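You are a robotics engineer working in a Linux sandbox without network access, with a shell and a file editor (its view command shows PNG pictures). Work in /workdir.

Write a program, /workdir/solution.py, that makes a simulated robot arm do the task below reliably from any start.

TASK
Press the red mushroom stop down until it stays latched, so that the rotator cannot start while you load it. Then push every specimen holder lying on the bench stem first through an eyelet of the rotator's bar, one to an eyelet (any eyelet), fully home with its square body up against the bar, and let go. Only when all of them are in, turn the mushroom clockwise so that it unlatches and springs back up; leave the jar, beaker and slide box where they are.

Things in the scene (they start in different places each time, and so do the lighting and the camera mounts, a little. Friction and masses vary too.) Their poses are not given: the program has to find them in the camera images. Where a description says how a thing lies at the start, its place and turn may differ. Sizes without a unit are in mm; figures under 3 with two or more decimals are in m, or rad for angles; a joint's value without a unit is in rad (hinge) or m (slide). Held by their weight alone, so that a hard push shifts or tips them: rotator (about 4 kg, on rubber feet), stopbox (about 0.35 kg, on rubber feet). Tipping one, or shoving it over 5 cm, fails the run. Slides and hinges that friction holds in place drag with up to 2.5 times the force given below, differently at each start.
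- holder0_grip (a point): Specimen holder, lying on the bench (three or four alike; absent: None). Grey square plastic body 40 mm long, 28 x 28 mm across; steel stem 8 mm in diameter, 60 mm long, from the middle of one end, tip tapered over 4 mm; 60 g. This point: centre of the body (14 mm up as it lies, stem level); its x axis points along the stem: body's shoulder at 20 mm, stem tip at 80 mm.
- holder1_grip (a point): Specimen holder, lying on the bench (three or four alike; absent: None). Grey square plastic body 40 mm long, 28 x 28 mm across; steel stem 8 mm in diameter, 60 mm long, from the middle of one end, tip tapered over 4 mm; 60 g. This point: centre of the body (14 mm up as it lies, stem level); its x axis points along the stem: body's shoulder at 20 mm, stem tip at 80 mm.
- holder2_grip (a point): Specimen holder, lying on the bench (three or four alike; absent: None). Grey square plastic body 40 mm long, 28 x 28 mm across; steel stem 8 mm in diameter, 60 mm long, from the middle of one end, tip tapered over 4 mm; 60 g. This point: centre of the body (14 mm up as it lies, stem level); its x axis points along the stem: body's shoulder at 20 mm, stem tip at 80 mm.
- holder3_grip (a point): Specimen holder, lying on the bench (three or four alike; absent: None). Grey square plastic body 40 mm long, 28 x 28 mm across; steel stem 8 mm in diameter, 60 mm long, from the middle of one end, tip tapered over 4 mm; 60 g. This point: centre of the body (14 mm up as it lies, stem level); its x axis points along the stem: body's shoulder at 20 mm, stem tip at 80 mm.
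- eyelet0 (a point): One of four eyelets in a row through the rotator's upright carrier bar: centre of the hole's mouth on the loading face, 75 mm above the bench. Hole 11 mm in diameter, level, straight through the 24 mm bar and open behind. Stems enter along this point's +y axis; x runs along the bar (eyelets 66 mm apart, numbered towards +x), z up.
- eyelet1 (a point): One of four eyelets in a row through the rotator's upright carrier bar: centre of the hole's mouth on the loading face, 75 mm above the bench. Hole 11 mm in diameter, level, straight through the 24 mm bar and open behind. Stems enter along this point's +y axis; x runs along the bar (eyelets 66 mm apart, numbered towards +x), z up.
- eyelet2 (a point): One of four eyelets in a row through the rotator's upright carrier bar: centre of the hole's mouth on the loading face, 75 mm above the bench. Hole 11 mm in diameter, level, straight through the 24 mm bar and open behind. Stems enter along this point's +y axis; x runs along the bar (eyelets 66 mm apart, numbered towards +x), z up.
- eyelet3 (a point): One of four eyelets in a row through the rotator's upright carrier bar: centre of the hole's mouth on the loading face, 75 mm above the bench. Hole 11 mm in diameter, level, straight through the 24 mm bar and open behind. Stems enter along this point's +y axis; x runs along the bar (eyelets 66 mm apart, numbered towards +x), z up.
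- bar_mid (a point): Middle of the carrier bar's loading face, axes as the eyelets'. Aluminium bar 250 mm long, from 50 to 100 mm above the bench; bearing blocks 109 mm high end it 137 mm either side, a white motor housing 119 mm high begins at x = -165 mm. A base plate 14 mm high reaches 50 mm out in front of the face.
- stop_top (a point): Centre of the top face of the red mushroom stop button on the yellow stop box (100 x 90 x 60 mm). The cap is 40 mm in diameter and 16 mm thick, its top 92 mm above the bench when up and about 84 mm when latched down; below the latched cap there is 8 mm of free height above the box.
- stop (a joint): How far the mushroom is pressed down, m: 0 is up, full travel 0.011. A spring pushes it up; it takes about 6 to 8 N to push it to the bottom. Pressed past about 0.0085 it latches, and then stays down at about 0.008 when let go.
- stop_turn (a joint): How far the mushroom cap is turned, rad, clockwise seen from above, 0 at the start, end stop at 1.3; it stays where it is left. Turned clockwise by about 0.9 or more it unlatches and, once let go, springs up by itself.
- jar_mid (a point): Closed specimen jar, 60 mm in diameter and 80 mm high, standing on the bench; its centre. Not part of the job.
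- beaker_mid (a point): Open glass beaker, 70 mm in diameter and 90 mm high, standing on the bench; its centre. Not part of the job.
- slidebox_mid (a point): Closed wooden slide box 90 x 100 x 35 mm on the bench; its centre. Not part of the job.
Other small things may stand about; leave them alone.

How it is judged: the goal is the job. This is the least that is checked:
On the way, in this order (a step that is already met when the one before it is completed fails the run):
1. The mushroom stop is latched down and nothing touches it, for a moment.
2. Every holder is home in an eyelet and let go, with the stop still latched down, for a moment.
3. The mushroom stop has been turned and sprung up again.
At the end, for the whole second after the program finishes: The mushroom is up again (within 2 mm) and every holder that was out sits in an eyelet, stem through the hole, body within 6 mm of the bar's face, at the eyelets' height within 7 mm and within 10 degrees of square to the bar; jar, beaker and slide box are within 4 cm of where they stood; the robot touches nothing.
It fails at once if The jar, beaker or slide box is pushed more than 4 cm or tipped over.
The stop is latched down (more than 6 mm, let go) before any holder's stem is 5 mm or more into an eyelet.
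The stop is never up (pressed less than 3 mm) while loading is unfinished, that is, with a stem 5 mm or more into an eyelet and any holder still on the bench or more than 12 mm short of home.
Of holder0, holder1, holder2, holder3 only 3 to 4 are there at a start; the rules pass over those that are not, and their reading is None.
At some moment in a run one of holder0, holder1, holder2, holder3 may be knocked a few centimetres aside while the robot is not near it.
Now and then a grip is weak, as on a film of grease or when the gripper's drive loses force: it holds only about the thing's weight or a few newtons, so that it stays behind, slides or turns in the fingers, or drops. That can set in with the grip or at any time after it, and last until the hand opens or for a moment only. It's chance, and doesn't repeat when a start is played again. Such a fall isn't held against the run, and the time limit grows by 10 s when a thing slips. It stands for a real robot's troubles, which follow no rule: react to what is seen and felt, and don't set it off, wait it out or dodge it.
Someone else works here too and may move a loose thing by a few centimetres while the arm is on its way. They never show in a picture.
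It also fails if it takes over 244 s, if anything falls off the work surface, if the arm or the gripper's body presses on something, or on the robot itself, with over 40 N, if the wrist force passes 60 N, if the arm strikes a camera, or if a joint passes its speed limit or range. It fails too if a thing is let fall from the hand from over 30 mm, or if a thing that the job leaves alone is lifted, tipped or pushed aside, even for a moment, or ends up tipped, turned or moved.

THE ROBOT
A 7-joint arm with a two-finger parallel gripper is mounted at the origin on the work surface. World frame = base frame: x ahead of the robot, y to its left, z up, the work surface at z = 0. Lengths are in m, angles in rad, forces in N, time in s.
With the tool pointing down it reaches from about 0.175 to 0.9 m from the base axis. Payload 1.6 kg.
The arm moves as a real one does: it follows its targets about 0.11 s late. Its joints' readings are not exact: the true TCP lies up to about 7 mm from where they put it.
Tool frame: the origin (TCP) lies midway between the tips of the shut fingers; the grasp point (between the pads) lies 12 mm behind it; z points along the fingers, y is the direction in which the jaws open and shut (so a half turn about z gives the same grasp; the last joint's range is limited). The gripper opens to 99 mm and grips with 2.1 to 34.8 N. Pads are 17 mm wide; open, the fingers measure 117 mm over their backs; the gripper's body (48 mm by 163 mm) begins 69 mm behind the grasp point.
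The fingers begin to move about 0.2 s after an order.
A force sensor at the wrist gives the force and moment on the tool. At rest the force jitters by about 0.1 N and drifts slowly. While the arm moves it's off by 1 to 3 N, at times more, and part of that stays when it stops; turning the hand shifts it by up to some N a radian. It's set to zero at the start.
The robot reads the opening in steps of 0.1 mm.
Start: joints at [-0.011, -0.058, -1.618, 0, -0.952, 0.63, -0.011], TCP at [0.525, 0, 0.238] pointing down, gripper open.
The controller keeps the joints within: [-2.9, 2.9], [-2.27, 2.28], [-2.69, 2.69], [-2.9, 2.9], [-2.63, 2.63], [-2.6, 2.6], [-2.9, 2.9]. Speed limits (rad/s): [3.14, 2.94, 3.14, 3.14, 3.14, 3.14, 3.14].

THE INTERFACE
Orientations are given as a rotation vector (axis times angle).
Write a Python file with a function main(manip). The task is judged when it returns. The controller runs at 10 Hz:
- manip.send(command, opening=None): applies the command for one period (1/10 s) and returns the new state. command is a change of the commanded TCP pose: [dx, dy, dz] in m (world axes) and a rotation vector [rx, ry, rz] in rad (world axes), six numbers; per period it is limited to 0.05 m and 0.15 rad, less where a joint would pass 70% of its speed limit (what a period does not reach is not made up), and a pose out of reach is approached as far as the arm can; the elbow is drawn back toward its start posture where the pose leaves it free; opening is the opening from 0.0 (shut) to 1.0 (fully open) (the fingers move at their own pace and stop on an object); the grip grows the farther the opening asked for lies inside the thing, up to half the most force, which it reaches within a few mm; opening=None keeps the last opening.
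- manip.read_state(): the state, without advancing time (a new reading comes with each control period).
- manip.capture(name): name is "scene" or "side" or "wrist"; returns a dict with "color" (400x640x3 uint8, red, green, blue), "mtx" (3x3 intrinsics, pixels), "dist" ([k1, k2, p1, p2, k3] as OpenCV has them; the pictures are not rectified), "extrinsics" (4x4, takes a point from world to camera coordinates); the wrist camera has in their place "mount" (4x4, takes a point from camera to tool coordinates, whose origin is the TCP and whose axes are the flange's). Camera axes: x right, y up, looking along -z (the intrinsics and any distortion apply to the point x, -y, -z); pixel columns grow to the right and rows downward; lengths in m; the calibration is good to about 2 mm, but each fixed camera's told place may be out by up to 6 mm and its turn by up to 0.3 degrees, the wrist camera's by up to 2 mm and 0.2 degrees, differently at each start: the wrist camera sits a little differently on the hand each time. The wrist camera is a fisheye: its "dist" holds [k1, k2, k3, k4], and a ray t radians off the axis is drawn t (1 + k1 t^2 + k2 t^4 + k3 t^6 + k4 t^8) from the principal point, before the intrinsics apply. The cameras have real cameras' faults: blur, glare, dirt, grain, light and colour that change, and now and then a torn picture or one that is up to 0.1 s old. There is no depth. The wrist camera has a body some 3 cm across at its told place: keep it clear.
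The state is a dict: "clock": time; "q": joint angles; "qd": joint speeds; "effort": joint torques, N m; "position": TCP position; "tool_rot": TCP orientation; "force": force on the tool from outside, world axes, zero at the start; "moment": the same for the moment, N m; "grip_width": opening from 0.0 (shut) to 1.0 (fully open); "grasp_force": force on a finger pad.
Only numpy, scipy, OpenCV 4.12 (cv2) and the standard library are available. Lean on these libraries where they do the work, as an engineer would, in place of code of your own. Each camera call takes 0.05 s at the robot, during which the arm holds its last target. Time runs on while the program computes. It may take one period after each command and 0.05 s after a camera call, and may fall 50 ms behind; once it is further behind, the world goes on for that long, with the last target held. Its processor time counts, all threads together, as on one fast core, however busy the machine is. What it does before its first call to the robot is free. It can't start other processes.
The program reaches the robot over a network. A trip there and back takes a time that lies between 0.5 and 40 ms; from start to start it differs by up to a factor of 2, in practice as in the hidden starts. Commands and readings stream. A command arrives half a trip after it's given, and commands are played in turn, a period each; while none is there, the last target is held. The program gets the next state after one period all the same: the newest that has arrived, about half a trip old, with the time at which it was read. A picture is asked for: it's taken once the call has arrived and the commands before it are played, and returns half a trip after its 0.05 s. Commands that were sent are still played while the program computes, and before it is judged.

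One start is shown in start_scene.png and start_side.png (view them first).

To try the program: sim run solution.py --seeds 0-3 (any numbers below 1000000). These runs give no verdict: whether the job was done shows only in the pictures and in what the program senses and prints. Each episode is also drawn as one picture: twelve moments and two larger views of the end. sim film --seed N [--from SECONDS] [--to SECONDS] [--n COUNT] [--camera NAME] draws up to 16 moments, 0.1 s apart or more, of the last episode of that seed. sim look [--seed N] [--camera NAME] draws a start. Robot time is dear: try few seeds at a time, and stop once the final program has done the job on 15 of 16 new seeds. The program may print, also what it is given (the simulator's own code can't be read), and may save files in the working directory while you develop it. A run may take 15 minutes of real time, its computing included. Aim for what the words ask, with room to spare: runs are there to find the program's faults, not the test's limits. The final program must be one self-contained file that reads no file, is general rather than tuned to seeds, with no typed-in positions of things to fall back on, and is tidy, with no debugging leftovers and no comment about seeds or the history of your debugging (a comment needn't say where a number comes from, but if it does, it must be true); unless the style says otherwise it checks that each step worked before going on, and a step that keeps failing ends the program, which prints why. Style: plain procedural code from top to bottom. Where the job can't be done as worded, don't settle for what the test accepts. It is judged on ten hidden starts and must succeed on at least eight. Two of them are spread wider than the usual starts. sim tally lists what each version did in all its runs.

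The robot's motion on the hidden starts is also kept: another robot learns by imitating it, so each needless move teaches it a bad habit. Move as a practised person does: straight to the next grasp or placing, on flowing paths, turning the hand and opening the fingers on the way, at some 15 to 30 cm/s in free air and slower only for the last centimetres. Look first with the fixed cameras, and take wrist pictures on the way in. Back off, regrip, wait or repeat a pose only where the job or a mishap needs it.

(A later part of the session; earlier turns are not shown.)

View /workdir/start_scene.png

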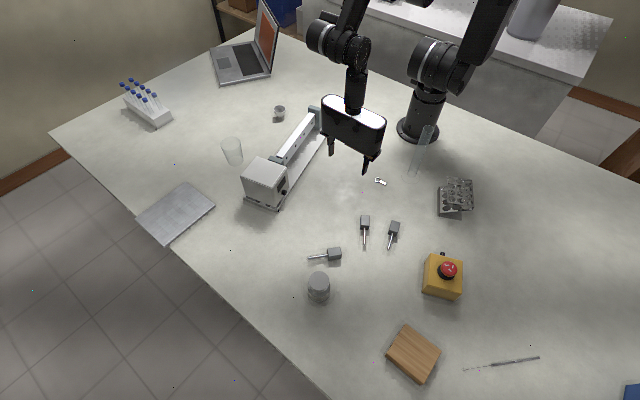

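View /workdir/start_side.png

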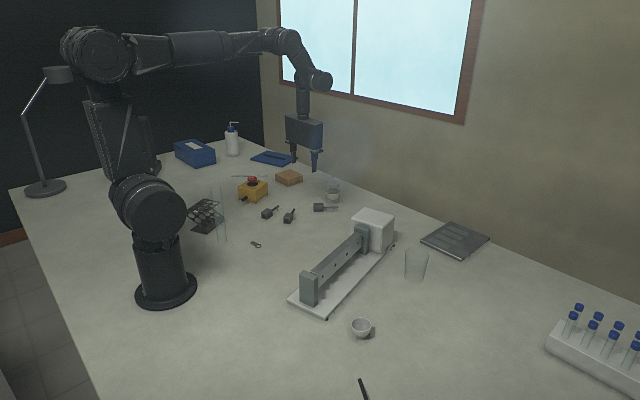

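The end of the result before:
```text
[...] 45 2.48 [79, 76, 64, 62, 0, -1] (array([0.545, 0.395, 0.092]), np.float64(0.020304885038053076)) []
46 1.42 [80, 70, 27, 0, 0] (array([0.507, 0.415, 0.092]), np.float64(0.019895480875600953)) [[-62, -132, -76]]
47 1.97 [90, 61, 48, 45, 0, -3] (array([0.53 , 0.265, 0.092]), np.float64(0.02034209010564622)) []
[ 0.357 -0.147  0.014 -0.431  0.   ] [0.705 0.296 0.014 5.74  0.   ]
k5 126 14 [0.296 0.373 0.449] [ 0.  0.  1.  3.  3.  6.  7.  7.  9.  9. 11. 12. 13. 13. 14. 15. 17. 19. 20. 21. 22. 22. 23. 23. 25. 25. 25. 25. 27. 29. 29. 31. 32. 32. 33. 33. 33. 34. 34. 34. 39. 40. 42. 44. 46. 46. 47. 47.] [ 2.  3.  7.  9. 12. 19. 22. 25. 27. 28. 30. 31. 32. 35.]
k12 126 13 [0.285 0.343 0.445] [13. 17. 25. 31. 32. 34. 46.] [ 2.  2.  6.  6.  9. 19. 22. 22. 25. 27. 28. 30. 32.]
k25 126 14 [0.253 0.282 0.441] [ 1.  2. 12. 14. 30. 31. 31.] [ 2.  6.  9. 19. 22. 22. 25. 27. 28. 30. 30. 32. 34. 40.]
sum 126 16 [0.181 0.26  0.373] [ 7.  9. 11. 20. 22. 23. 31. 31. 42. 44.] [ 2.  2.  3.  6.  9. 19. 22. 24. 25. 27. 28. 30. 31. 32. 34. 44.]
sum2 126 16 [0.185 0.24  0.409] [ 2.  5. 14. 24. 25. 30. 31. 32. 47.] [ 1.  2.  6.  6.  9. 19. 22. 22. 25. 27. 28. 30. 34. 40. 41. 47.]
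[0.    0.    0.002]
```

```bash
cd /workdir; python3 - <<'E'
s=open('per.py').read()
a=s.index('def feats');b=s.index('def evidence');s=s[:a]+s[b:]
s=s.replace('''    tone = log + 5 * warmth if name == "wrist" else log
    fine = edge_field(tone, 0.06)
    coarse = edge_field(cv2.GaussianBlur(tone, (11, 11), 2.5), 0.03) if name == "wrist" else fine
''','''    if name == "wrist":
        tone = log + 12 * warmth
        fine, coarse = edge_field(tone, 0.1), edge_field(cv2.GaussianBlur(tone, (11, 11), 2.5), 0.05)
    else:
        fine = coarse = edge_field(log, 0.06)
''').replace("from scipy import ndimage\nfrom scipy.optimize import least_squares","from scipy.optimize import linear_sum_assignment")
s=s.replace('''DOUBT = dict(scene=0.38, side=0.5, wrist=0.2)


''','').replace('def dark_spots','''DOUBT = dict(scene=0.38, side=0.5, wrist=0.2)      # how much like a holder clutter can look


def dark_spots''')
s=s.replace('def edge_field','''def relative(view, matrix):
    """The same view, in the coordinates of the frame that the matrix places in the world."""
    return dict(view, P=view["P"] @ matrix, eye=apply(np.linalg.inv(matrix), view["eye"]))


def edge_field''')
a=s.index('def find_holders');b=s.index('def find_cap')
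s=s[:a]+'''def find_holders(views, rotator, near=None, within=0.1):
    """Poses of the holders lying on the rotator's loading side, surest first."""
    views = [blank_out(view, frame(rotator), ROTATOR[:4]) for view in views]
    found = []
    for view in views:
        for point in holder_blobs(view):
            if (apply(np.linalg.inv(frame(rotator)), point)[1] > 0
                    or near is not None and all(distance(point, pose) > within for pose in near)
                    or any(distance(point, pose) < 0.025 for pose, _ in found)):
                continue
            if view["name"] == "side" and sample(views[0]["clear"], project(views[0]["P"], [[point]])):
                continue                # the distant side camera only proposes what the first cannot see
            pose, _ = fit_holder(view, point)
            sure = evidence(view, pose)
            if sure > -0.12:
                sure += sum(evidence(other, track_holder(other, pose)[0])
                            for other in views if other is not view)
            if sure > 0.04 * len(views):
                found.append((pose, sure))
    holders = []
    for pose, _ in sorted(found, key=lambda fit: -fit[1]):
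        if all(distance(pose, other) > 0.028 for other in holders):
            holders.append(pose)
    return holders


def eyelet_outline(eye):
    """The rims of the eyelets' mouths on the side of the bar that faces the eye."""
    behind = eye[1] > BAR_DEPTH / 2
    angles = np.linspace(0, 2 * np.pi, 9) * (-1 if behind else 1)
    ring = EYELET_RADIUS * np.column_stack([np.cos(angles), 0 * angles, np.sin(angles)])
    return [(mouth + a, mouth + b, True) for mouth in EYELETS + [0, BAR_DEPTH * behind, 0]
            for a, b in zip(ring, ring[1:])]


def track_rotator(view, pose, span):
    """Refine the rotator's pose by up to span from a wrist view; also says if eyelets were seen.

    The long edges give the distance and the yaw, then the eyelets give the place along the bar.
    """
    edges = cv2.copyTo(edge_field(view["log"], 0.02), view["clear"])
    view, origin = dict(relative(view, frame(pose)), edges=[edges]), np.zeros(5)
    body = make_model(view, origin, rotator_outline, ROTATOR, 0.015)
    mouths = make_model(view, origin, eyelet_outline, ROTATOR[1:], 0.0022)
    reach = int(span / MM)
    shift, score = refine(view, body, origin, [0.002, MM, 0, 0.005, 0], [reach // 2, reach, 0, 4, 0], 3)
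    if score < 0.04:
        return pose, False
    shifts = shift * [0, 1, 1, 1, 1] + grid([0.4 * MM, 0.4 * MM, 0.7 * MM, 0.003, 0],
                                            [int(2.5 * reach), 2, 4, 1, 0])
    scores = match(view, mouths, shifts)
    seen = scores.max() > 0.1
    if seen:
        shift = shifts[scores.argmax()]
    TRACE("bar", shift * 1000, score, scores.max(), np.median(scores))
    return np.r_[apply(frame(pose), shift[:3])[:2], 0, pose[3] + shift[3], 0], seen


def fit_held(view, nominal):
    """The held holder's pose in the frame where it ought to be, and its match."""
    view, origin = relative(view, nominal), np.zeros(5)
    model = holder_model(view, origin, 0.005)
    pose, _ = refine(view, model, origin, [0.0007, 0.0007, 0, 0, 0.035], [12, 4, 0, 0, 6], 1)
    return refine(view, holder_model(view, pose), pose, [0.0004, 0.0003, 0.0006, 0.004, 0.015],
                  [2, 1, 2, 1, 2])


def fit_seated(view, rotator, eyelet):
    """How far a released holder's shoulder is from the bar's face, and the match."""
    view = relative(blank_out(view, frame(rotator), ROTATOR[:1] * [1, 1, 0] + ROTATOR[0, 1] * UP),
                    frame(rotator))
    # Let go, the body sags until the stem bears on both ends of the hole.
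    home = np.r_[EYELETS[eyelet] - [0, SHOULDER, 0.004], np.pi / 2, -0.12]
    pose, score = refine(view, make_model(view, home, holder_outline, HOLDER[:1], 0.004),
                         home - [0, 0.012, 0, 0, 0], [0.0007, 0.0006, 0, 0.02, 0], [4, 28, 0, 3, 0])
    TRACE("seated", (pose - home) * 1000, score)
    return home[1] - pose[1], score


'''+s[b:]
s=s.replace('def corners','''def distance(a, b):
    """Distance between two points or poses, seen from above."""
    return np.hypot(a[0] - b[0], a[1] - b[1])


def corners''')
s+='''

# ---------------------------------------------------------------- moving the arm
# The hand always points down. Its pose is [x, y, z, yaw]: z is the TCP's height above the bench and
# yaw the direction in which the wrist camera sits. Moves are added up in a queue of per-period
# steps, so that overlapping moves and late corrections blend into one flowing path.

PERIOD = 0.1
SPEED, ACCELERATION = 0.26, 0.6
METRES_PER_RADIAN = 0.2                 # a turn of the hand is timed like a move of this length
WRIST_RANGE = 2.8
POINTING_DOWN = Rotation.from_rotvec([0, np.pi, 0])
# The joints put the TCP too low by about droop * (reach + DROOP_LEVER); touching the stop renews droop.
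DROOP_LEVER = 0.16

arm = dict(manip=None, state=None, target=None, queue=np.zeros((0, 4)), opening=FULL_OPENING,
           droop=0.0063, camera_offset=0.0)


def give_up(reason):
    raise RuntimeError(reason)


def height_error(point):
    return arm["droop"] * (np.hypot(point[0], point[1]) + DROOP_LEVER)


def reachable_yaw(point, yaw):
    """The yaw, written within half a turn of the middle of the last joint's range at that point."""
    azimuth = np.arctan2(point[1], point[0])
    return azimuth + wrap(yaw - azimuth)


def hand():
    """The hand's measured pose."""
    position = np.asarray(arm["state"]["position"])
    ahead = Rotation.from_rotvec(arm["state"]["tool_rot"]).apply([-1, 0, 0])
    return np.r_[position + height_error(position) * UP,
                 reachable_yaw(position, np.arctan2(ahead[1], ahead[0]))]


def force():
    return np.array(arm["state"]["force"])


def grip_width():
    return arm["state"]["grip_width"] * FULL_OPENING


def look(name):
    picture = arm["manip"].capture(name)
    tool = np.eye(4)
    tool[:3, :3] = Rotation.from_rotvec(arm["state"]["tool_rot"]).as_matrix()
    tool[:3, 3] = hand()[:3]
    if name == "wrist":
        picture = dict(picture, mount=frame([0, arm["camera_offset"], 0, 0, 0]) @ picture["mount"])
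    return make_view(name, picture, tool, grip_width())


def step(change=(0, 0, 0, 0)):
    """Move the target for one period."""
    target = arm["target"] + change
    rise = change[2] - height_error(target) + height_error(arm["target"])
    arm["state"] = arm["manip"].send([change[0], change[1], rise, 0, 0, change[3]],
                                     arm["opening"] / FULL_OPENING)
    arm["target"] = target


def goal():
    """Where the queued moves end."""
    return arm["target"] + arm["queue"].sum(0)


def plan(pose, start=0, overlap=None, speed=SPEED):
    """Queue a straight move of the goal to pose; returns how many periods it takes.

    It begins after start periods, and no sooner than overlap periods before the queue's end.
    """
    change = pose - goal()
    length = np.linalg.norm(change * [1, 1, 1, METRES_PER_RADIAN])
    if length < 1e-5:
        return 0
    speed = min(speed, np.sqrt(length * ACCELERATION))
    shape = np.convolve(np.ones(int(np.ceil(length / speed / PERIOD))),
                        np.ones(int(np.ceil(speed / ACCELERATION / PERIOD + 0.5))))
    if overlap is not None:
        start = max(start, len(arm["queue"]) - overlap)
    queue = np.pad(arm["queue"], [(0, max(0, start + len(shape) - len(arm["queue"]))), (0, 0)])
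    queue[start:start + len(shape)] += np.outer(shape / shape.sum(), change)
    arm["queue"] = queue
    return len(shape)


def play(leave=0, guard=12.0):
    """Play the queue until leave periods remain. On a bump, drop it, ease off and return False."""
    unloaded = force()
    while len(arm["queue"]) > leave:
        change, arm["queue"] = arm["queue"][0], arm["queue"][1:]
        step(change)
        push = force() - unloaded
        if np.linalg.norm(push) > guard:
            arm["queue"] = arm["queue"][:0]
            step(np.r_[(hand() - arm["target"])[:3] + 0.002 * push / np.linalg.norm(push), 0])
            step()
            return False
    return True


def play_freely(leave=0):
    if not play(leave):
        give_up("the hand ran into something on its way")


def at_height(pose, height):
    return np.r_[pose[:2], height, pose[3]]


def travel(pose, height):
    """Queue an arch: up to the height, across, and down to pose."""
    if height > goal()[2]:
        plan(at_height(goal(), height), overlap=3)
        plan(at_height(pose, height), start=min(3, len(arm["queue"]) - 1), overlap=4)
    else:
        plan(at_height(pose, height), overlap=4)
    plan(pose, overlap=4)


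def set_fingers(opening):
    """Open or shut the fingers and wait for them."""
    arm["opening"] = opening
    for count in range(10):
        before = grip_width()
        step()
        if count >= 3 and abs(grip_width() - before) < 0.002 or abs(grip_width() - opening) < 0.003:
            break


# ---------------------------------------------------------------- the stop

CAP_OPENING, CAP_GRIP_HEIGHT, CAP_TURN = 0.062, 0.071, 1.15


def hover_over_cap(cap, yaw, height):
    """Come down over the cap, steering by the wrist camera; returns while still on the move."""
    travel(np.r_[cap + 0.022 * UP, yaw], height)
    play_freely(leave=2)
    for _ in range(5):
        seen = find_cap(look("wrist"), cap[2]) or find_cap(look("scene"), cap[2])
        if seen is None:
            play_freely()
            continue
        error, cap = distance(seen[0], cap), seen[0]
        TRACE("cap", cap, error, seen[1])
        plan(np.r_[cap[:2], goal()[2:]])
        if error < 0.004:
            return cap
        play_freely()
    give_up("cannot make out the stop's cap")


def latch_stop(cap):
    """Press the cap to the bottom with shut fingers and feel that it does not follow them up."""
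    arm["opening"] = 0.0
    for _ in range(3):
        cap = hover_over_cap(cap, goal()[3], CAP_UP + 0.055)
        plan(at_height(goal(), CAP_UP + 0.006), overlap=2, speed=0.06)
        play()
        unloaded, touched = force()[2], None
        while arm["target"][2] > CAP_BOTTOMED - 0.016:
            step([0, 0, -0.0025 if touched is None else -0.0015, 0])
            push = force()[2] - unloaded
            if touched is None and push > 2.5:
                touched = hand()[2]
            if push > 22 or push > 11 and touched - hand()[2] > 0.008:
                break
        else:
            continue
        bottom = hand()[2]
        while hand()[2] < bottom + 0.0045:
            step([0, 0, 0.003, 0])
        TRACE("press", touched, bottom, push, hand()[2], force()[2] - unloaded)
        if force()[2] - unloaded < 1.8 and touched - bottom > 0.006:
            arm["droop"] += (CAP_BOTTOMED - bottom) / (np.hypot(cap[0], cap[1]) + DROOP_LEVER)
            arm["target"][2] += CAP_BOTTOMED - bottom
            return np.r_[cap[:2], CAP_LATCHED]
    give_up("the stop does not latch")


def release_stop(cap, rotator):
    """Grip the cap, turn it clockwise, let go and see it come up nearer to the camera."""
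    azimuth = np.arctan2(cap[1], cap[0])
    latched = None
    for _ in range(3):
        yaw = np.clip(goal()[3], azimuth - WRIST_RANGE + CAP_TURN + 0.1, azimuth + WRIST_RANGE - 0.1)
        arm["opening"] = CAP_OPENING
        cap = hover_over_cap(cap, yaw, max(cruise_height(cap, rotator), CAP_LATCHED + 0.04))
        plan(at_height(goal(), CAP_GRIP_HEIGHT), overlap=2, speed=0.08)
        if not play(guard=6.0):
            continue
        step()
        latched = latched or find_cap(look("wrist"), CAP_LATCHED)
        set_fingers(0.0)
        TRACE("cap grip", grip_width(), force())
        if abs(grip_width() - 2 * CAP_RADIUS) < 0.004:
            plan(goal() - [0, 0, 0, CAP_TURN])
            play(guard=20.0)
        TRACE("turned", grip_width(), force())
        set_fingers(CAP_OPENING)
        for _ in range(3):
            sprung = find_cap(look("wrist"), CAP_LATCHED)
            TRACE("sprung", latched, sprung)
            if latched and sprung and sprung[1] > 1.03 * latched[1]:
                plan(at_height(goal(), CAP_UP + 0.04))
                play_freely()
                return
            step()
    give_up("the stop does not spring up")


# ---------------------------------------------------------------- the holders
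# A grasp's "flip" is 0 if the stem points to the wrist camera's side and pi if it points away.

GRIP_HEIGHT, HOVER_HEIGHT, HOLDER_OPENING = 0.008, 0.048, 0.046
LOAD_HEIGHT = GRIP_HEIGHT + EYELETS[0, 2] - HALF_BODY
STAND_OFF = 0.010                       # from the stem's tip to the bar before it is pushed in
SEARCH = MM * np.array([(0, 0), (0, 3), (0, -3), (3, 0), (-3, 0), (0, 6)])      # along the bar, up


def box_gap(points, box):
    """Smallest distance, seen from above, from the points to a box."""
    return np.linalg.norm((points - np.clip(points, *box))[:, :2], axis=1).min()


def cruise_height(point, rotator):
    """A height that clears everything on the way to the point; the motor housing is the tallest."""
    path = apply(np.linalg.inv(frame(rotator)), np.linspace(goal()[:3], point[:3], 20))
    return 0.138 if box_gap(path, ROTATOR[3]) < TIP + 0.01 else 0.116


def grasp_pose(holder, flip, height):
    return np.r_[holder[:2], height, reachable_yaw(holder, holder[3] + flip)]


def facing_bar(rotator, along, out, height, flip):
    """The hand's pose square to the bar, at a place along it and a distance out from its face."""
    point = apply(frame(rotator), [along, -out, height])
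    return np.r_[point, reachable_yaw(point, rotator[3] + np.pi / 2 + flip)]


def load_pose(rotator, eyelet, flip):
    return facing_bar(rotator, EYELETS[eyelet, 0], TIP + STAND_OFF, LOAD_HEIGHT, flip)


def wrist_room(pose):
    return WRIST_RANGE - abs(pose[3] - np.arctan2(pose[1], pose[0]))


def choose_next(holders, rotator, free):
    """First (holder, eyelet, flip) of the order of work that needs the least moving and turning."""
    mouths = [load_pose(rotator, eyelet, 0) for eyelet in free]
    _, nearest = linear_sum_assignment([[distance(h, m) ** 2 for m in mouths] for h in holders])
    ends = {(i, flip): (grasp_pose(holder, flip, 0), load_pose(rotator, free[nearest[i]], flip))
            for i, holder in enumerate(holders) for flip in (0, np.pi)}
    by_the_bar = [apply(np.linalg.inv(frame(rotator)), holder[:3])[1] > -0.14 for holder in holders]
    jobs = [[(i, flip) for flip in (0, np.pi) if wrist_room(ends[i, flip][0]) > 0.1]
            for i in range(len(holders))]
    best = (np.inf, None)
    for order in itertools.permutations(jobs):
        for route in itertools.product(*order):
            legs = np.diff([goal()] + [pose for job in route for pose in ends[job]], axis=0)
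            cost = np.hypot(legs[:, 0], legs[:, 1]).sum() + METRES_PER_RADIAN * abs(legs[:, 3]).sum()
            for place, (i, flip) in enumerate(route):
                cost += 0.2 * place * by_the_bar[i]     # loaded holders would be in the gripper's way
                if flip:        # hides the eyelets, which should be seen from close by at least once
                    cost += 2.0 if place == 0 and len(free) == len(EYELETS) else 0.05
            if cost < best[0]:
                best = cost, route[0]
    index, flip = best[1]
    return index, free[nearest[index]], flip


def hover_over_holder(holder, flip, rotator):
    """Come down over a holder, steering by the wrist camera; returns while still on the move.

    Gives the holder's pose and the flip, or None if it is not there.
    """
    travel(grasp_pose(holder, flip, HOVER_HEIGHT), cruise_height(holder, rotator))
    arm["opening"] = HOLDER_OPENING
    for leave in (6, 2, 0, 0, 0):
        play_freely(leave)
        view = look("wrist")
        seen, _ = track_holder(view, holder)
        TRACE("holder", leave, (seen - holder) * 1000, _, evidence(view, seen))
        if evidence(view, seen) < 0.1:
            nearby = find_holders([view], rotator, [holder], 0.08)
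            if not nearby and evidence(view, seen) <= 0:
                continue
            seen = min(nearby or [seen], key=lambda pose: distance(pose, holder))
        error, holder = distance(seen, holder) + 0.03 * abs(wrap(seen[3] - holder[3])), seen
        if wrist_room(grasp_pose(holder, flip, 0)) < -0.05:
            flip = np.pi - flip
        plan(grasp_pose(holder, flip, HOVER_HEIGHT))
        if leave < 6 and error < 0.006:
            return holder, flip
    return None


def is_cramped(holder, rotator):
    """Whether the gripper's body would come down on the rotator in grasping this holder."""
    body = grid([0.012, 0.0205, 0, 0, 0], [2, 4, 0, 0, 0])[:, :3]
    body = apply(np.linalg.inv(frame(rotator)) @ frame(holder), body)
    return min(box_gap(body, box) for box in ROTATOR[:4]) < 0.002


def draw_out(holder, rotator):
    """Rake a holder away from the rotator with the fingertips, the hand's narrow side to the bar."""
    body = apply(np.linalg.inv(frame(rotator)) @ frame(holder), corners(HOLDER[0]))
    along = body[:, 0].mean()
    beside = [box for box in ROTATOR[:4] if box[0, 0] - 0.085 < along < box[1, 0] + 0.085]
    out = max([-body[:, 1].max() - 0.014] + [0.027 - box[0, 1] for box in beside])
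    flip = min((0, np.pi), key=lambda f: abs(load_pose(rotator, 0, f)[3] - goal()[3]))
    arm["opening"] = 0.016
    travel(facing_bar(rotator, along, out, 0.018, flip), 0.07)
    if play(guard=8.0):
        plan(facing_bar(rotator, along, 0.118, 0.018, flip), speed=0.08)
        play()


def check_grip(view, flip):
    """The held holder's offset from where it was gripped, or None if it has slipped or gone."""
    nominal = np.eye(4)
    nominal[:3, :3] = (POINTING_DOWN * Rotation.from_euler("z", flip)).as_matrix()
    nominal[2, 3] = GRIP_HEIGHT - HALF_BODY
    offset, score = fit_held(view, view["tool"] @ nominal)
    TRACE("held", flip, offset * 1000, score, grip_width(), arm["state"]["grasp_force"])
    if is_holding() and score > 0.2 and abs(offset[4]) < 0.1:
        return offset
    return None


def is_holding():
    return abs(grip_width() - 2 * HALF_BODY) < 0.003


def set_down(pose, flip):
    """Lay a holder that has slipped in the fingers back on the bench.

    The hand comes down backwards, so that a hanging stem drags on the bench and levels out.
    """
    stem = heading(pose[3] + flip)
    travel(np.r_[pose[:3] + 0.04 * stem + 0.07 * UP, pose[3]], max(goal()[2], 0.1))
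    play(leave=2)
    plan(pose, speed=0.08)
    play(guard=10.0)
    set_fingers(HOLDER_OPENING)


def push_in(start, inward):
    """Push the stem in from the stand-off, giving way sideways; returns how deep the tip got."""
    length = TIP - SHOULDER
    unloaded = force()
    aside = start - arm["target"]
    aside[:3] -= (aside[:3] @ inward) * inward
    while is_holding():
        depth = (arm["target"] - start)[:3] @ inward - STAND_OFF
        push = force() - unloaded
        against = -push @ inward
        TRACE("  in", depth * 1000, ((hand() - start)[:3] @ inward - STAND_OFF) * 1000, against, push @ np.cross(inward, UP), push[2])
        if against > (3.0 if depth > length - 0.002 else 6.0) or depth > length + 0.007:
            break
        sideways = push + against * inward
        sideways *= max(0.0, 1 - 1.0 / max(np.linalg.norm(sideways), 1e-6))
        stride = np.interp(depth / MM, [-8, -4, 5, 14, 44, 57], [4, 2, 2, 8, 8, 1.5]) * MM
        if depth > -0.005 and np.linalg.norm(aside[:3]) > MM:
            stride = 0.0
        step(0.7 * aside + np.r_[stride * inward + np.clip(0.0002 * sideways, -0.0006, 0.0006), 0])
        aside *= 0.3
    depth = (hand() - start)[:3] @ inward - STAND_OFF
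    step(np.r_[((hand() - arm["target"])[:3] @ inward + 0.0004) * inward, 0])
    return depth


def insert(rotator, eyelet, flip):
    """From the stand-off, aim the held holder at its eyelet and push it home."""
    for along, up in SEARCH:
        step()
        step()
        arm["target"] = hand()
        view = look("wrist")
        offset = check_grip(view, flip)
        if offset is None:
            return False
        stem = heading(hand()[3] + flip)
        if not flip:
            # The jaws centre the holder, so where it seems off to one side, the camera is.
            view = relative(view, frame(np.r_[offset[1] * np.cross(UP, stem), 0, 0]))
            arm["camera_offset"] -= offset[1]
            rotator[:], _ = track_rotator(view, rotator, 0.012)
        start = load_pose(rotator, eyelet, flip)
        start[:3] += along * heading(rotator[3]) + up * UP
        depth = push_in(start, heading(rotator[3] + np.pi / 2))
        TRACE("depth", depth)
        if depth > TIP - SHOULDER - 0.008:
            return True
        plan(start, speed=0.1)
        play()
    return False


def let_go(rotator, eyelet):
    """Open the fingers and see that the holder sits against the bar; push it on if it is short."""
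    inward = np.r_[heading(rotator[3] + np.pi / 2), 0]
    for _ in range(3):
        set_fingers(HOLDER_OPENING)
        view = look("wrist")
        gap, score = fit_seated(view, track_rotator(view, rotator, 0.005)[0], eyelet)
        if score < 0.12:
            return False
        if gap < 0.0055:
            return True
        plan(goal() - gap * inward - [0, 0, 0.003, 0])
        play()
        set_fingers(0.0)
        plan(goal() + gap * inward + [0, 0, 0.003, 0], speed=0.02)
        play(guard=6.0)
    give_up("a holder does not stay home in its eyelet")


def load_holder(holder, flip, rotator, eyelet):
    """Take one holder from the bench to an eyelet; returns what went wrong, or None."""
    found = hover_over_holder(holder, flip, rotator)
    if found is None:
        return "the holder is not where it was seen"
    holder, flip = found
    if is_cramped(holder, rotator):
        draw_out(holder, rotator)
        return "the holder lay too close to the rotator to be gripped"
    grasp = grasp_pose(holder, flip, GRIP_HEIGHT)
    plan(grasp, overlap=3, speed=0.1)
    if not play(guard=6.0):
        return "the fingers met something on the way down"
    set_fingers(0.0)
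    check_grip(look("wrist"), flip)
    if not is_holding():
        set_fingers(HOLDER_OPENING)
        return "the fingers missed the holder's body"
    travel(load_pose(rotator, eyelet, flip), cruise_height(load_pose(rotator, eyelet, flip), rotator))
    play_freely(len(arm["queue"]) - 4)
    check_grip(look("wrist"), flip)
    play_freely()
    if not insert(rotator, eyelet, flip):
        if grip_width() > STEM_RADIUS:
            set_down(grasp, flip)
        return "the holder slipped or would not go in"
    if not let_go(rotator, eyelet):
        return "the holder is not in its eyelet"
    return None


def load_all(holders, rotator):
    free, left, mishaps = list(range(len(EYELETS))), len(holders), 0
    while left:
        index, eyelet, flip = choose_next(holders, rotator, free)
        TRACE("next", holders[index], eyelet, flip)
        trouble = load_holder(holders.pop(index), flip, rotator, eyelet)
        if trouble is None:
            free.remove(eyelet)
            left -= 1
            continue
        print("Trying again:", trouble)
        mishaps += 1
        if mishaps > 6:
            give_up(trouble)
        plan(at_height(goal(), 0.15))
        play_freely()
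        step()
        holders = find_holders([look(name) for name in ("scene", "side", "wrist")], rotator)[:len(free)]
        left = len(holders)


def main(manip):
    arm.update(manip=manip, state=manip.read_state())
    arm["target"] = hand()
    try:
        views = [look(name) for name in ("scene", "side", "wrist")]
        cap = find_cap(views[0], CAP_UP) or find_cap(views[1], CAP_UP) or give_up("no stop in sight")
        rotator, _ = track_rotator(views[2], find_rotator(views)[0], 0.012)
        holders = find_holders(views, rotator)[:len(EYELETS)]
        TRACE("start", rotator, len(holders))
        cap = latch_stop(cap[0])
        load_all(holders, rotator)
        release_stop(cap, rotator)
        print("Done: all holders are loaded and the stop is released.")
    except RuntimeError as reason:
        print("Stopped:", reason)
'''
open('dev.py','w').write(s)
E
cat > wrap.py <<'E'

import pickle as _pk, hashlib as _h
_log=[];_pics=[];_tr=[]
def TRACE(*a):
    np.set_printoptions(precision=3,suppress=True,linewidth=200)
    s='%.2f '%arm['state']['clock']+' '.join('%.4g'%x if isinstance(x,(float,np.floating)) else str(x.round(1) if isinstance(x,np.ndarray) and abs(x).max()>6.5 else x) for x in a)+' #%d'%(len(_pics)-1)
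    _tr.append(s)
    if not a[0].startswith(' '):print(s)
_mv=make_view
def make_view(name,picture,tool,width):
    _pics.append((name,picture,tool,width,arm['state'],arm['manip'].read_state()));return _mv(name,picture,tool,width)
class _M:
    def __init__(s,m):s.m=m;s.capture=m.capture;s.read_state=m.read_state
    def send(s,c,o=None):
        r=s.m.send(c,HOOK(o));_log.append((c,o,r));return r
def HOOK(o):return o
_main=main
def main(m):
    try:_main(_M(m))
    finally:
        h=_h.md5(np.asarray(_pics[0][1]['extrinsics']).tobytes()).hexdigest()[:6]
        _pk.dump((_log,_pics,_tr),open(f'd/r_{h}.pkl','wb'));print('REC',h)
E
cat > go.sh <<'E'
cat dev.py wrap.py $2 > run_dev.py; sim run run_dev.py --seeds $1 > out.txt
awk '/^seed [0-9]+:/{s=$2+0} /REC/{system("mv d/r_"$2".pkl d/r"s".pkl")}' out.txt
E
time bash go.sh 0-1; cat out.txt
```

```text
seed 0: ran (40.68 s, 2.13 s of it while the program computed)
  peaks (forces smoothed over 0.04 s; joint_speed as a share of its limit): {'wrist_N': 16.85, 'joint_speed': 0.22}
  printed:
    0.00 bar [-4.8 -3.2  0.7 18.2  0. ] 0.1802 0.8078 0.226 #2
    0.00 start [ 0.551 -0.228  0.     2.957  0.   ] 3 #2
    2.76 cap [0.51  0.449 0.092] 0.008067 0.02 #3
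    3.12 cap [0.511 0.449 0.092] 0.001301 0.01914 #4
    5.07 press 0.09153 0.08101 15.86 0.08567 -0.08951 #4
    5.07 next [ 0.557  0.069  0.014 -0.369  0.   ] 3 0 #4
    6.97 holder 6 [ 6.4 -9.7  0.  17.3  0. ] 0.3458 0.1826 #5
    7.42 holder 2 [ -1.1   7.8   0.  -73.3   0. ] 0.4306 0.3832 #6
    7.87 holder 0 [-0.23   0.24   0.     4.608  0.   ] 0.4518 0.2716 #7
    8.92 held 0 [ -5.9   0.4  -0.7  -6.3 257.6] 0.2381 0.02788 17.37 #8
    9.37 held 0 [ -5.8   0.   -0.2   4.  257.6] 0.3512 0.02788 17.37 #9
    11.72 held 0 [-2.  -0.7 -1.6  8.7 69.6] 0.4364 0.02788 17.37 #10
    11.72 bar [ 0.4  -2.36 -0.7  -5.2   0.  ] 0.1545 0.3719 0.1135 #10
    13.72 depth 0.06049 #10
    14.12 bar [ 1.2 -0.4  0.  -1.2  0. ] 0.2094 0.3124 0.1477 #11
    14.12 seated [ -0.4  -4.7   0.  -12.3   0. ] 0.269 #11
    14.12 next [ 0.546 -0.021  0.014  4.765  0.   ] 2 0 #11
    15.38 holder 6 [ 1.2 -1.3  0.  20.7  0. ] 0.4408 0.4177 #12
    15.82 holder 2 [  1.2  -0.3   0.  -12.    0. ] 0.4833 0.3994 #13
    16.88 held 0 [ -0.9  -1.5   1.9   2.2 -32.8] 0.2279 0.02788 17.37 #14
    17.32 held 0 [ -2.8  -0.3  -1.9   4.9 109. ] 0.3427 0.02788 17.37 #15
    18.77 held 0 [-2.  -0.1 -1.6  1.5 71.8] 0.4299 0.02788 17.37 #16
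    18.77 bar [ 1.2 -0.2  2.1  2.   0. ] 0.1522 0.5145 0.1874 #16
    20.83 depth 0.0609 #16
    21.23 bar [ 0.  0.  0. -2.  0.] 0.1968 0.4351 0.2403 #17
    21.23 seated [-0.3 -4.9  0.  -7.2  0. ] 0.2721 #17
    21.23 next [0.665 0.217 0.014 1.557 0.   ] 1 3.142 #17
    23.48 holder 6 [ 4.8 -2.1  0.  66.3  0. ] 0.3848 0 #18
    23.93 holder 2 [ 5.4  0.   0.  68.5  0. ] 0.4128 -0.15 #19
    24.18 holder 0 [ 5.5 -0.5  0.  55.6  0. ] 0.3938 -0.15 #20
    24.18 holder 0 [ 4.8  0.7  0.  73.3  0. ] 0.3975 -0.15 #21
    24.18 holder 0 [ 4.8  0.9  0.  62.   0. ] 0.3513 -0.15 #22
    Trying again: the holder is not where it was seen
    25.34 next [0.665 0.217 0.014 1.575 0.   ] 1 3.142 #25
    25.95 holder 6 [ 5.6 -0.7  0.  39.7  0. ] 0.4818 0.3063 #26
    26.40 holder 2 [  0.8   0.3   0.  -63.7   0. ] 0.3312 -0.15 #27
    26.65 holder 0 [-0.7  0.1  0.  32.4  0. ] 0.356 -0.15 #28
    26.65 holder 0 [-1.2  0.3  0.  23.3  0. ] 0.3586 -0.15 #29
    26.65 holder 0 [-0.9  1.8  0.  17.5  0. ] 0.3565 -0.15 #30
    Trying again: the holder is not where it was seen
    27.81 next [0.667 0.219 0.014 1.582 0.   ] 1 3.142 #33
    28.42 holder 6 [ 6.1 -2.4  0.  -7.4  0. ] 0.4112 0.1637 #34
    28.87 holder 2 [-2.4  0.6  0.  50.   0. ] 0.3603 -0.15 #35
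    29.12 holder 0 [-2.5 -0.1  0.  38.   0. ] 0.3183 -0.15 #36
    29.12 holder 0 [-2.9  0.5  0.  59.1  0. ] 0.3385 -0.15 #37
    29.12 holder 0 [-2.4  1.8  0.  64.6  0. ] 0.358 -0.15 #38
    Trying again: the holder is not where it was seen
    30.27 next [0.658 0.208 0.014 1.6   0.   ] 1 3.142 #41
    30.95 holder 6 [11.5  9.4  0.   1.6  0. ] 0.4008 0.2157 #42
    31.41 holder 2 [  1.8  -3.5   0.  -48.4   0. ] 0.3507 -0.01425 #43
    31.66 holder 0 [ 0.1 -1.1  0.  34.4  0. ] 0.335 -0.15 #44
    31.66 holder 0 [-0.1 -0.6  0.  27.6  0. ] 0.3415 -0.15 #45
    31.66 holder 0 [ 0.   0.4  0.  32.7  0. ] 0.3326 -0.15 #46
    Trying again: the holder is not where it was seen
    32.81 next [0.667 0.217 0.014 1.582 0.   ] 1 3.142 #49
    33.39 holder 6 [ 4.2 -0.4  0.  40.6  0. ] 0.4752 0.3075 #50
    33.84 holder 2 [-0.5  0.3  0.   8.7  0. ] 0.3716 -0.1445 #51
    34.09 holder 0 [-0.7 -0.5  0.   9.4  0. ] 0.3387 -0.15 #52
    34.09 holder 0 [-0.9  0.   0.  20.7  0. ] 0.3651 -0.15 #53
    34.09 holder 0 [-0.7  0.6  0.  10.3  0. ] 0.3563 -0.15 #54
    Trying again: the holder is not where it was seen
    35.25 next [0.658 0.208 0.014 1.6   0.   ] 1 3.142 #57
    35.98 holder 6 [11.5  9.   0.   8.8  0. ] 0.4655 0.2402 #58
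    36.42 holder 2 [ 0.5 -0.3  0.  16.8  0. ] 0.3653 -0.15 #59
    36.67 holder 0 [ 0.  -0.6  0.  33.7  0. ] 0.353 -0.15 #60
    36.67 holder 0 [-0.1 -0.7  0.  40.6  0. ] 0.341 -0.15 #61
    36.67 holder 0 [ 0.  0.  0. 37.  0.] 0.3636 -0.15 #62
    Trying again: the holder is not where it was seen
    37.83 next [0.658 0.208 0.014 1.6   0.   ] 1 3.142 #65
    38.46 holder 6 [11.5  8.9  0.   8.8  0. ] 0.4662 0.2893 #66
    38.91 holder 2 [ 0.4 -0.2  0.  22.1  0. ] 0.3922 -0.1206 #67
    39.17 holder 0 [ 0.2 -0.5  0.  23.3  0. ] 0.3287 -0.15 #68
    39.17 holder 0 [ 0.1 -0.4  0.  25.   0. ] 0.3407 -0.15 #69
    39.17 holder 0 [ 0.2  0.1  0.  36.7  0. ] 0.3446 -0.15 #70
    Trying again: the holder is not where it was seen
    Stopped: the holder is not where it was seen
    REC edcae6
seed 1: ran (59.52 s, 2.64 s of it while the program computed)
  peaks (forces smoothed over 0.04 s; joint_speed as a share of its limit): {'wrist_N': 16.97, 'joint_speed': 0.32}; upsets: ['holder2 knocked at 38.8 s']
  printed:
    0.00 bar [ 0.8   0.56 -2.1   5.8   0.  ] 0.3054 0.5092 0.1808 #2
    0.00 start [ 0.427 -0.245  0.    -2.91   0.   ] 4 #2
    2.29 cap [0.6   0.308 0.092] 0.004249 0.01972 #3
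    2.54 cap [0.599 0.309 0.092] 0.0006058 0.01934 #4
    4.50 press 0.09152 0.081 16.13 0.0857 0.512 #4
    4.50 next [ 0.516 -0.111  0.014  0.164  0.   ] 2 0 #4
    6.70 holder 6 [-5.9 -3.   0.  89.7  0. ] 0.4338 0.3286 #5
    7.15 holder 2 [2.4   1.114 0.    5.608 0.   ] 0.4615 0.367 #6
    8.20 held 0 [ -7.9   2.2  -0.5   3.  219.4] 0.3373 0.02788 17.39 #7
    8.65 held 0 [ -7.1   2.2  -1.9  -0.9 248.6] 0.407 0.02788 17.39 #8
    11.10 held 0 [ -4.4   1.2  -1.3   5.5 121.8] 0.4127 0.02788 17.4 #9
    Trying again: the holder slipped or would not go in
    16.05 next [ 0.516 -0.111  0.014  0.174  0.   ] 2 0 #12
    16.73 holder 6 [-6.6 -3.   0.  89.7  0. ] 0.4726 0.4272 #13
    17.18 holder 2 [0.6   0.83  0.    2.592 0.   ] 0.5205 0.4363 #14
    18.23 held 0 [ -5.    2.3  -1.1  -7.  225. ] 0.3433 0.02788 17.37 #15
    18.68 held 0 [ -4.8   2.2  -1.3  -8.7 206.8] 0.4284 0.02788 17.37 #16
    21.13 held 0 [-2.4  1.3 -1.9 -3.  -8.6] 0.4509 0.02788 17.37 #17
    21.13 bar [ 0.4 -3.6 -0.7  0.   0. ] 0.2152 0.5953 0.1874 #17
    23.08 depth 0.0601 #17
    23.48 bar [ 0.8 -0.2  0.  -2.   0. ] 0.233 0.5392 0.2174 #18
    23.48 seated [-0.101 -4.584  0.     0.     0.   ] 0.3083 #18
    23.48 next [0.694 0.128 0.014 4.622 0.   ] 0 0 #18
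    25.83 holder 6 [ -0.6  -1.9   0.  -13.7   0. ] 0.4151 0.2998 #19
    26.28 holder 2 [-5.3 -3.8  0.   6.5  0. ] 0.547 0.4839 #20
    26.63 holder 0 [-0.086 -0.47   0.    -2.88   0.   ] 0.5297 0.3953 #21
    27.69 held 0 [-0.8  0.1 -1.9  2.5 11.8] 0.3345 0.02788 17.4 #22
    28.14 held 0 [ -2.3  -0.3  -0.6   6.4 -26. ] 0.3854 0.02788 17.4 #23
    30.49 held 0 [ -2.6  -0.1  -1.9   4.1 -24. ] 0.4623 0.02788 17.4 #24
    30.49 bar [-0.4   1.36 -2.8   0.    0.  ] 0.1965 0.4242 0.1604 #24
    32.54 depth 0.06019 #24
    32.94 bar [ 0.8  -0.76  0.   -2.    0.  ] 0.2493 0.4397 0.2359 #25
    32.94 seated [ 0.151 -4.8    0.     0.     0.   ] 0.3038 #25
    32.94 next [0.549 0.205 0.014 4.656 0.   ] 1 0 #25
    35.09 holder 6 [ -4.8   1.1   0.  -26.7   0. ] 0.4511 0.3811 #26
    35.54 holder 2 [-0.514 -6.086  0.     6.472  0.   ] 0.4797 0.2791 #27
    35.89 holder 0 [ 0.274  0.274  0.    -5.472  0.   ] 0.4845 0.2242 #28
    36.94 held 0 [  3.4   0.4   1.9   1.7 257.6] 0.3188 0.02788 17.36 #29
    37.39 held 0 [ -3.8   0.1  -1.7   8.7 172.4] 0.3513 0.02788 17.36 #30
    39.85 held 0 [-1.7 -0.  -1.8  0.6 55. ] 0.4438 0.02788 17.36 #31
    39.85 bar [-1.6  -0.76 -1.4  -3.    0.  ] 0.1576 0.4652 0.2552 #31
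    41.80 depth 0.06006 #31
    42.20 bar [ 2.4 -0.6 -0.7  5.   0. ] 0.2424 0.4726 0.3112 #32
    42.20 seated [ -0.7  -3.1   0.  -15.2   0. ] 0.2799 #32
    42.20 next [0.442 0.149 0.014 2.509 0.   ] 3 3.142 #32
    44.25 holder 6 [  4.4   1.6   0.  165.2   0. ] 0.09938 0 #33
    44.70 holder 2 [  7.1   5.3   0.  173.4   0. ] 0.103 -0.15 #34
    44.95 holder 0 [  9.1   2.2   0.  178.6   0. ] 0.08503 -0.15 #35
    44.95 holder 0 [   5.8   -9.9    0.  -105.5    0. ] 0.07598 -0.15 #36
    44.95 holder 0 [   3.5   -5.2    0.  -137.     0. ] 0.07 -0.15 #37
    Trying again: the holder is not where it was seen
    46.10 next [0.404 0.207 0.014 2.371 0.   ] 3 3.142 #40
    46.99 holder 6 [ -4.9   0.7   0.  169.2   0. ] 0.3517 -0.15 #41
    47.44 holder 2 [-5.3 -7.2  0.  94.2  0. ] 0.2986 -0.0796 #42
    47.69 holder 0 [ -5.2  -4.5   0.  137.7   0. ] 0.2881 -0.15 #43
    47.69 holder 0 [-6.7 -5.8  0.  63.   0. ] 0.316 0 #44
    47.69 holder 0 [ -5.1  -4.2   0.  117.8   0. ] 0.2931 -0.15 #45
    Trying again: the holder is not where it was seen
    48.84 next [0.404 0.208 0.014 2.371 0.   ] 3 3.142 #48
    49.44 holder 6 [-8.5 -4.8  0.  87.   0. ] 0.3899 -0.004226 #49
    49.89 holder 2 [ -5.3  -4.3   0.  127.7   0. ] 0.3133 -0.15 #50
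    50.14 holder 0 [ -4.7  -4.8   0.  137.7   0. ] 0.2818 -0.15 #51
    50.14 holder 0 [ -6.1  -4.2   0.  115.6   0. ] 0.2851 0 #52
    50.14 holder 0 [-7.1 -4.3  0.  75.   0. ] 0.2943 0 #53
    Trying again: the holder is not where it was seen
    51.29 next [0.404 0.208 0.014 2.371 0.   ] 3 3.142 #56
    52.09 holder 6 [-8.2 -3.7  0.  89.7  0. ] 0.3978 -0.04321 #57
    52.54 holder 2 [ -5.7  -4.2   0.  127.2   0. ] 0.3239 -0.15 #58
    52.79 holder 0 [ -4.8  -3.8   0.  161.9   0. ] 0.3292 -0.15 #59
    52.79 holder 0 [ -4.8  -4.8   0.  142.3   0. ] 0.2777 -0.15 #60
    52.79 holder 0 [ -4.4  -2.9   0.  177.6   0. ] 0.2816 0 #61
    Trying again: the holder is not where it was seen
    53.94 next [0.404 0.208 0.014 2.371 0.   ] 3 3.142 #64
    54.64 holder 6 [-9.3 -3.8  0.  90.9  0. ] 0.3966 -0.08826 #65
    55.09 holder 2 [ -9.7  -1.2   0.  124.7   0. ] 0.3173 -0.15 #66
    55.34 holder 0 [ -4.4  -4.7   0.  144.4   0. ] 0.2609 -0.15 #67
    55.34 holder 0 [ -6.2  -3.4   0.  132.7   0. ] 0.2925 0 #68
    55.34 holder 0 [-10.4  -0.4   0.  117.1   0. ] 0.2671 0 #69
    Trying again: the holder is not where it was seen
    56.49 next [0.404 0.208 0.014 2.371 0.   ] 3 3.142 #72
    57.26 holder 6 [-10.1  -2.9   0.   93.5   0. ] 0.3865 -0.01137 #73
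    57.77 holder 2 [-10.   -1.5   0.  107.7   0. ] 0.3095 -0.15 #74
    58.02 holder 0 [-6.5 -6.1  0.  84.4  0. ] 0.2745 0 #75
    58.02 holder 0 [ -6.1  -3.5   0.  132.7   0. ] 0.2734 0 #76
    58.02 holder 0 [ -6.5  -3.    0.  132.2   0. ] 0.2915 0 #77
    Trying again: the holder is not where it was seen
    Stopped: the holder is not where it was seen
    REC 376209
seed 0 drawn, picture: /workdir/pics/film_57_0.png
seed 1 drawn, picture: /workdir/pics/film_57_1.png
2 run

real	5m22.291s
user	0m0.084s
sys	0m0.048s
```

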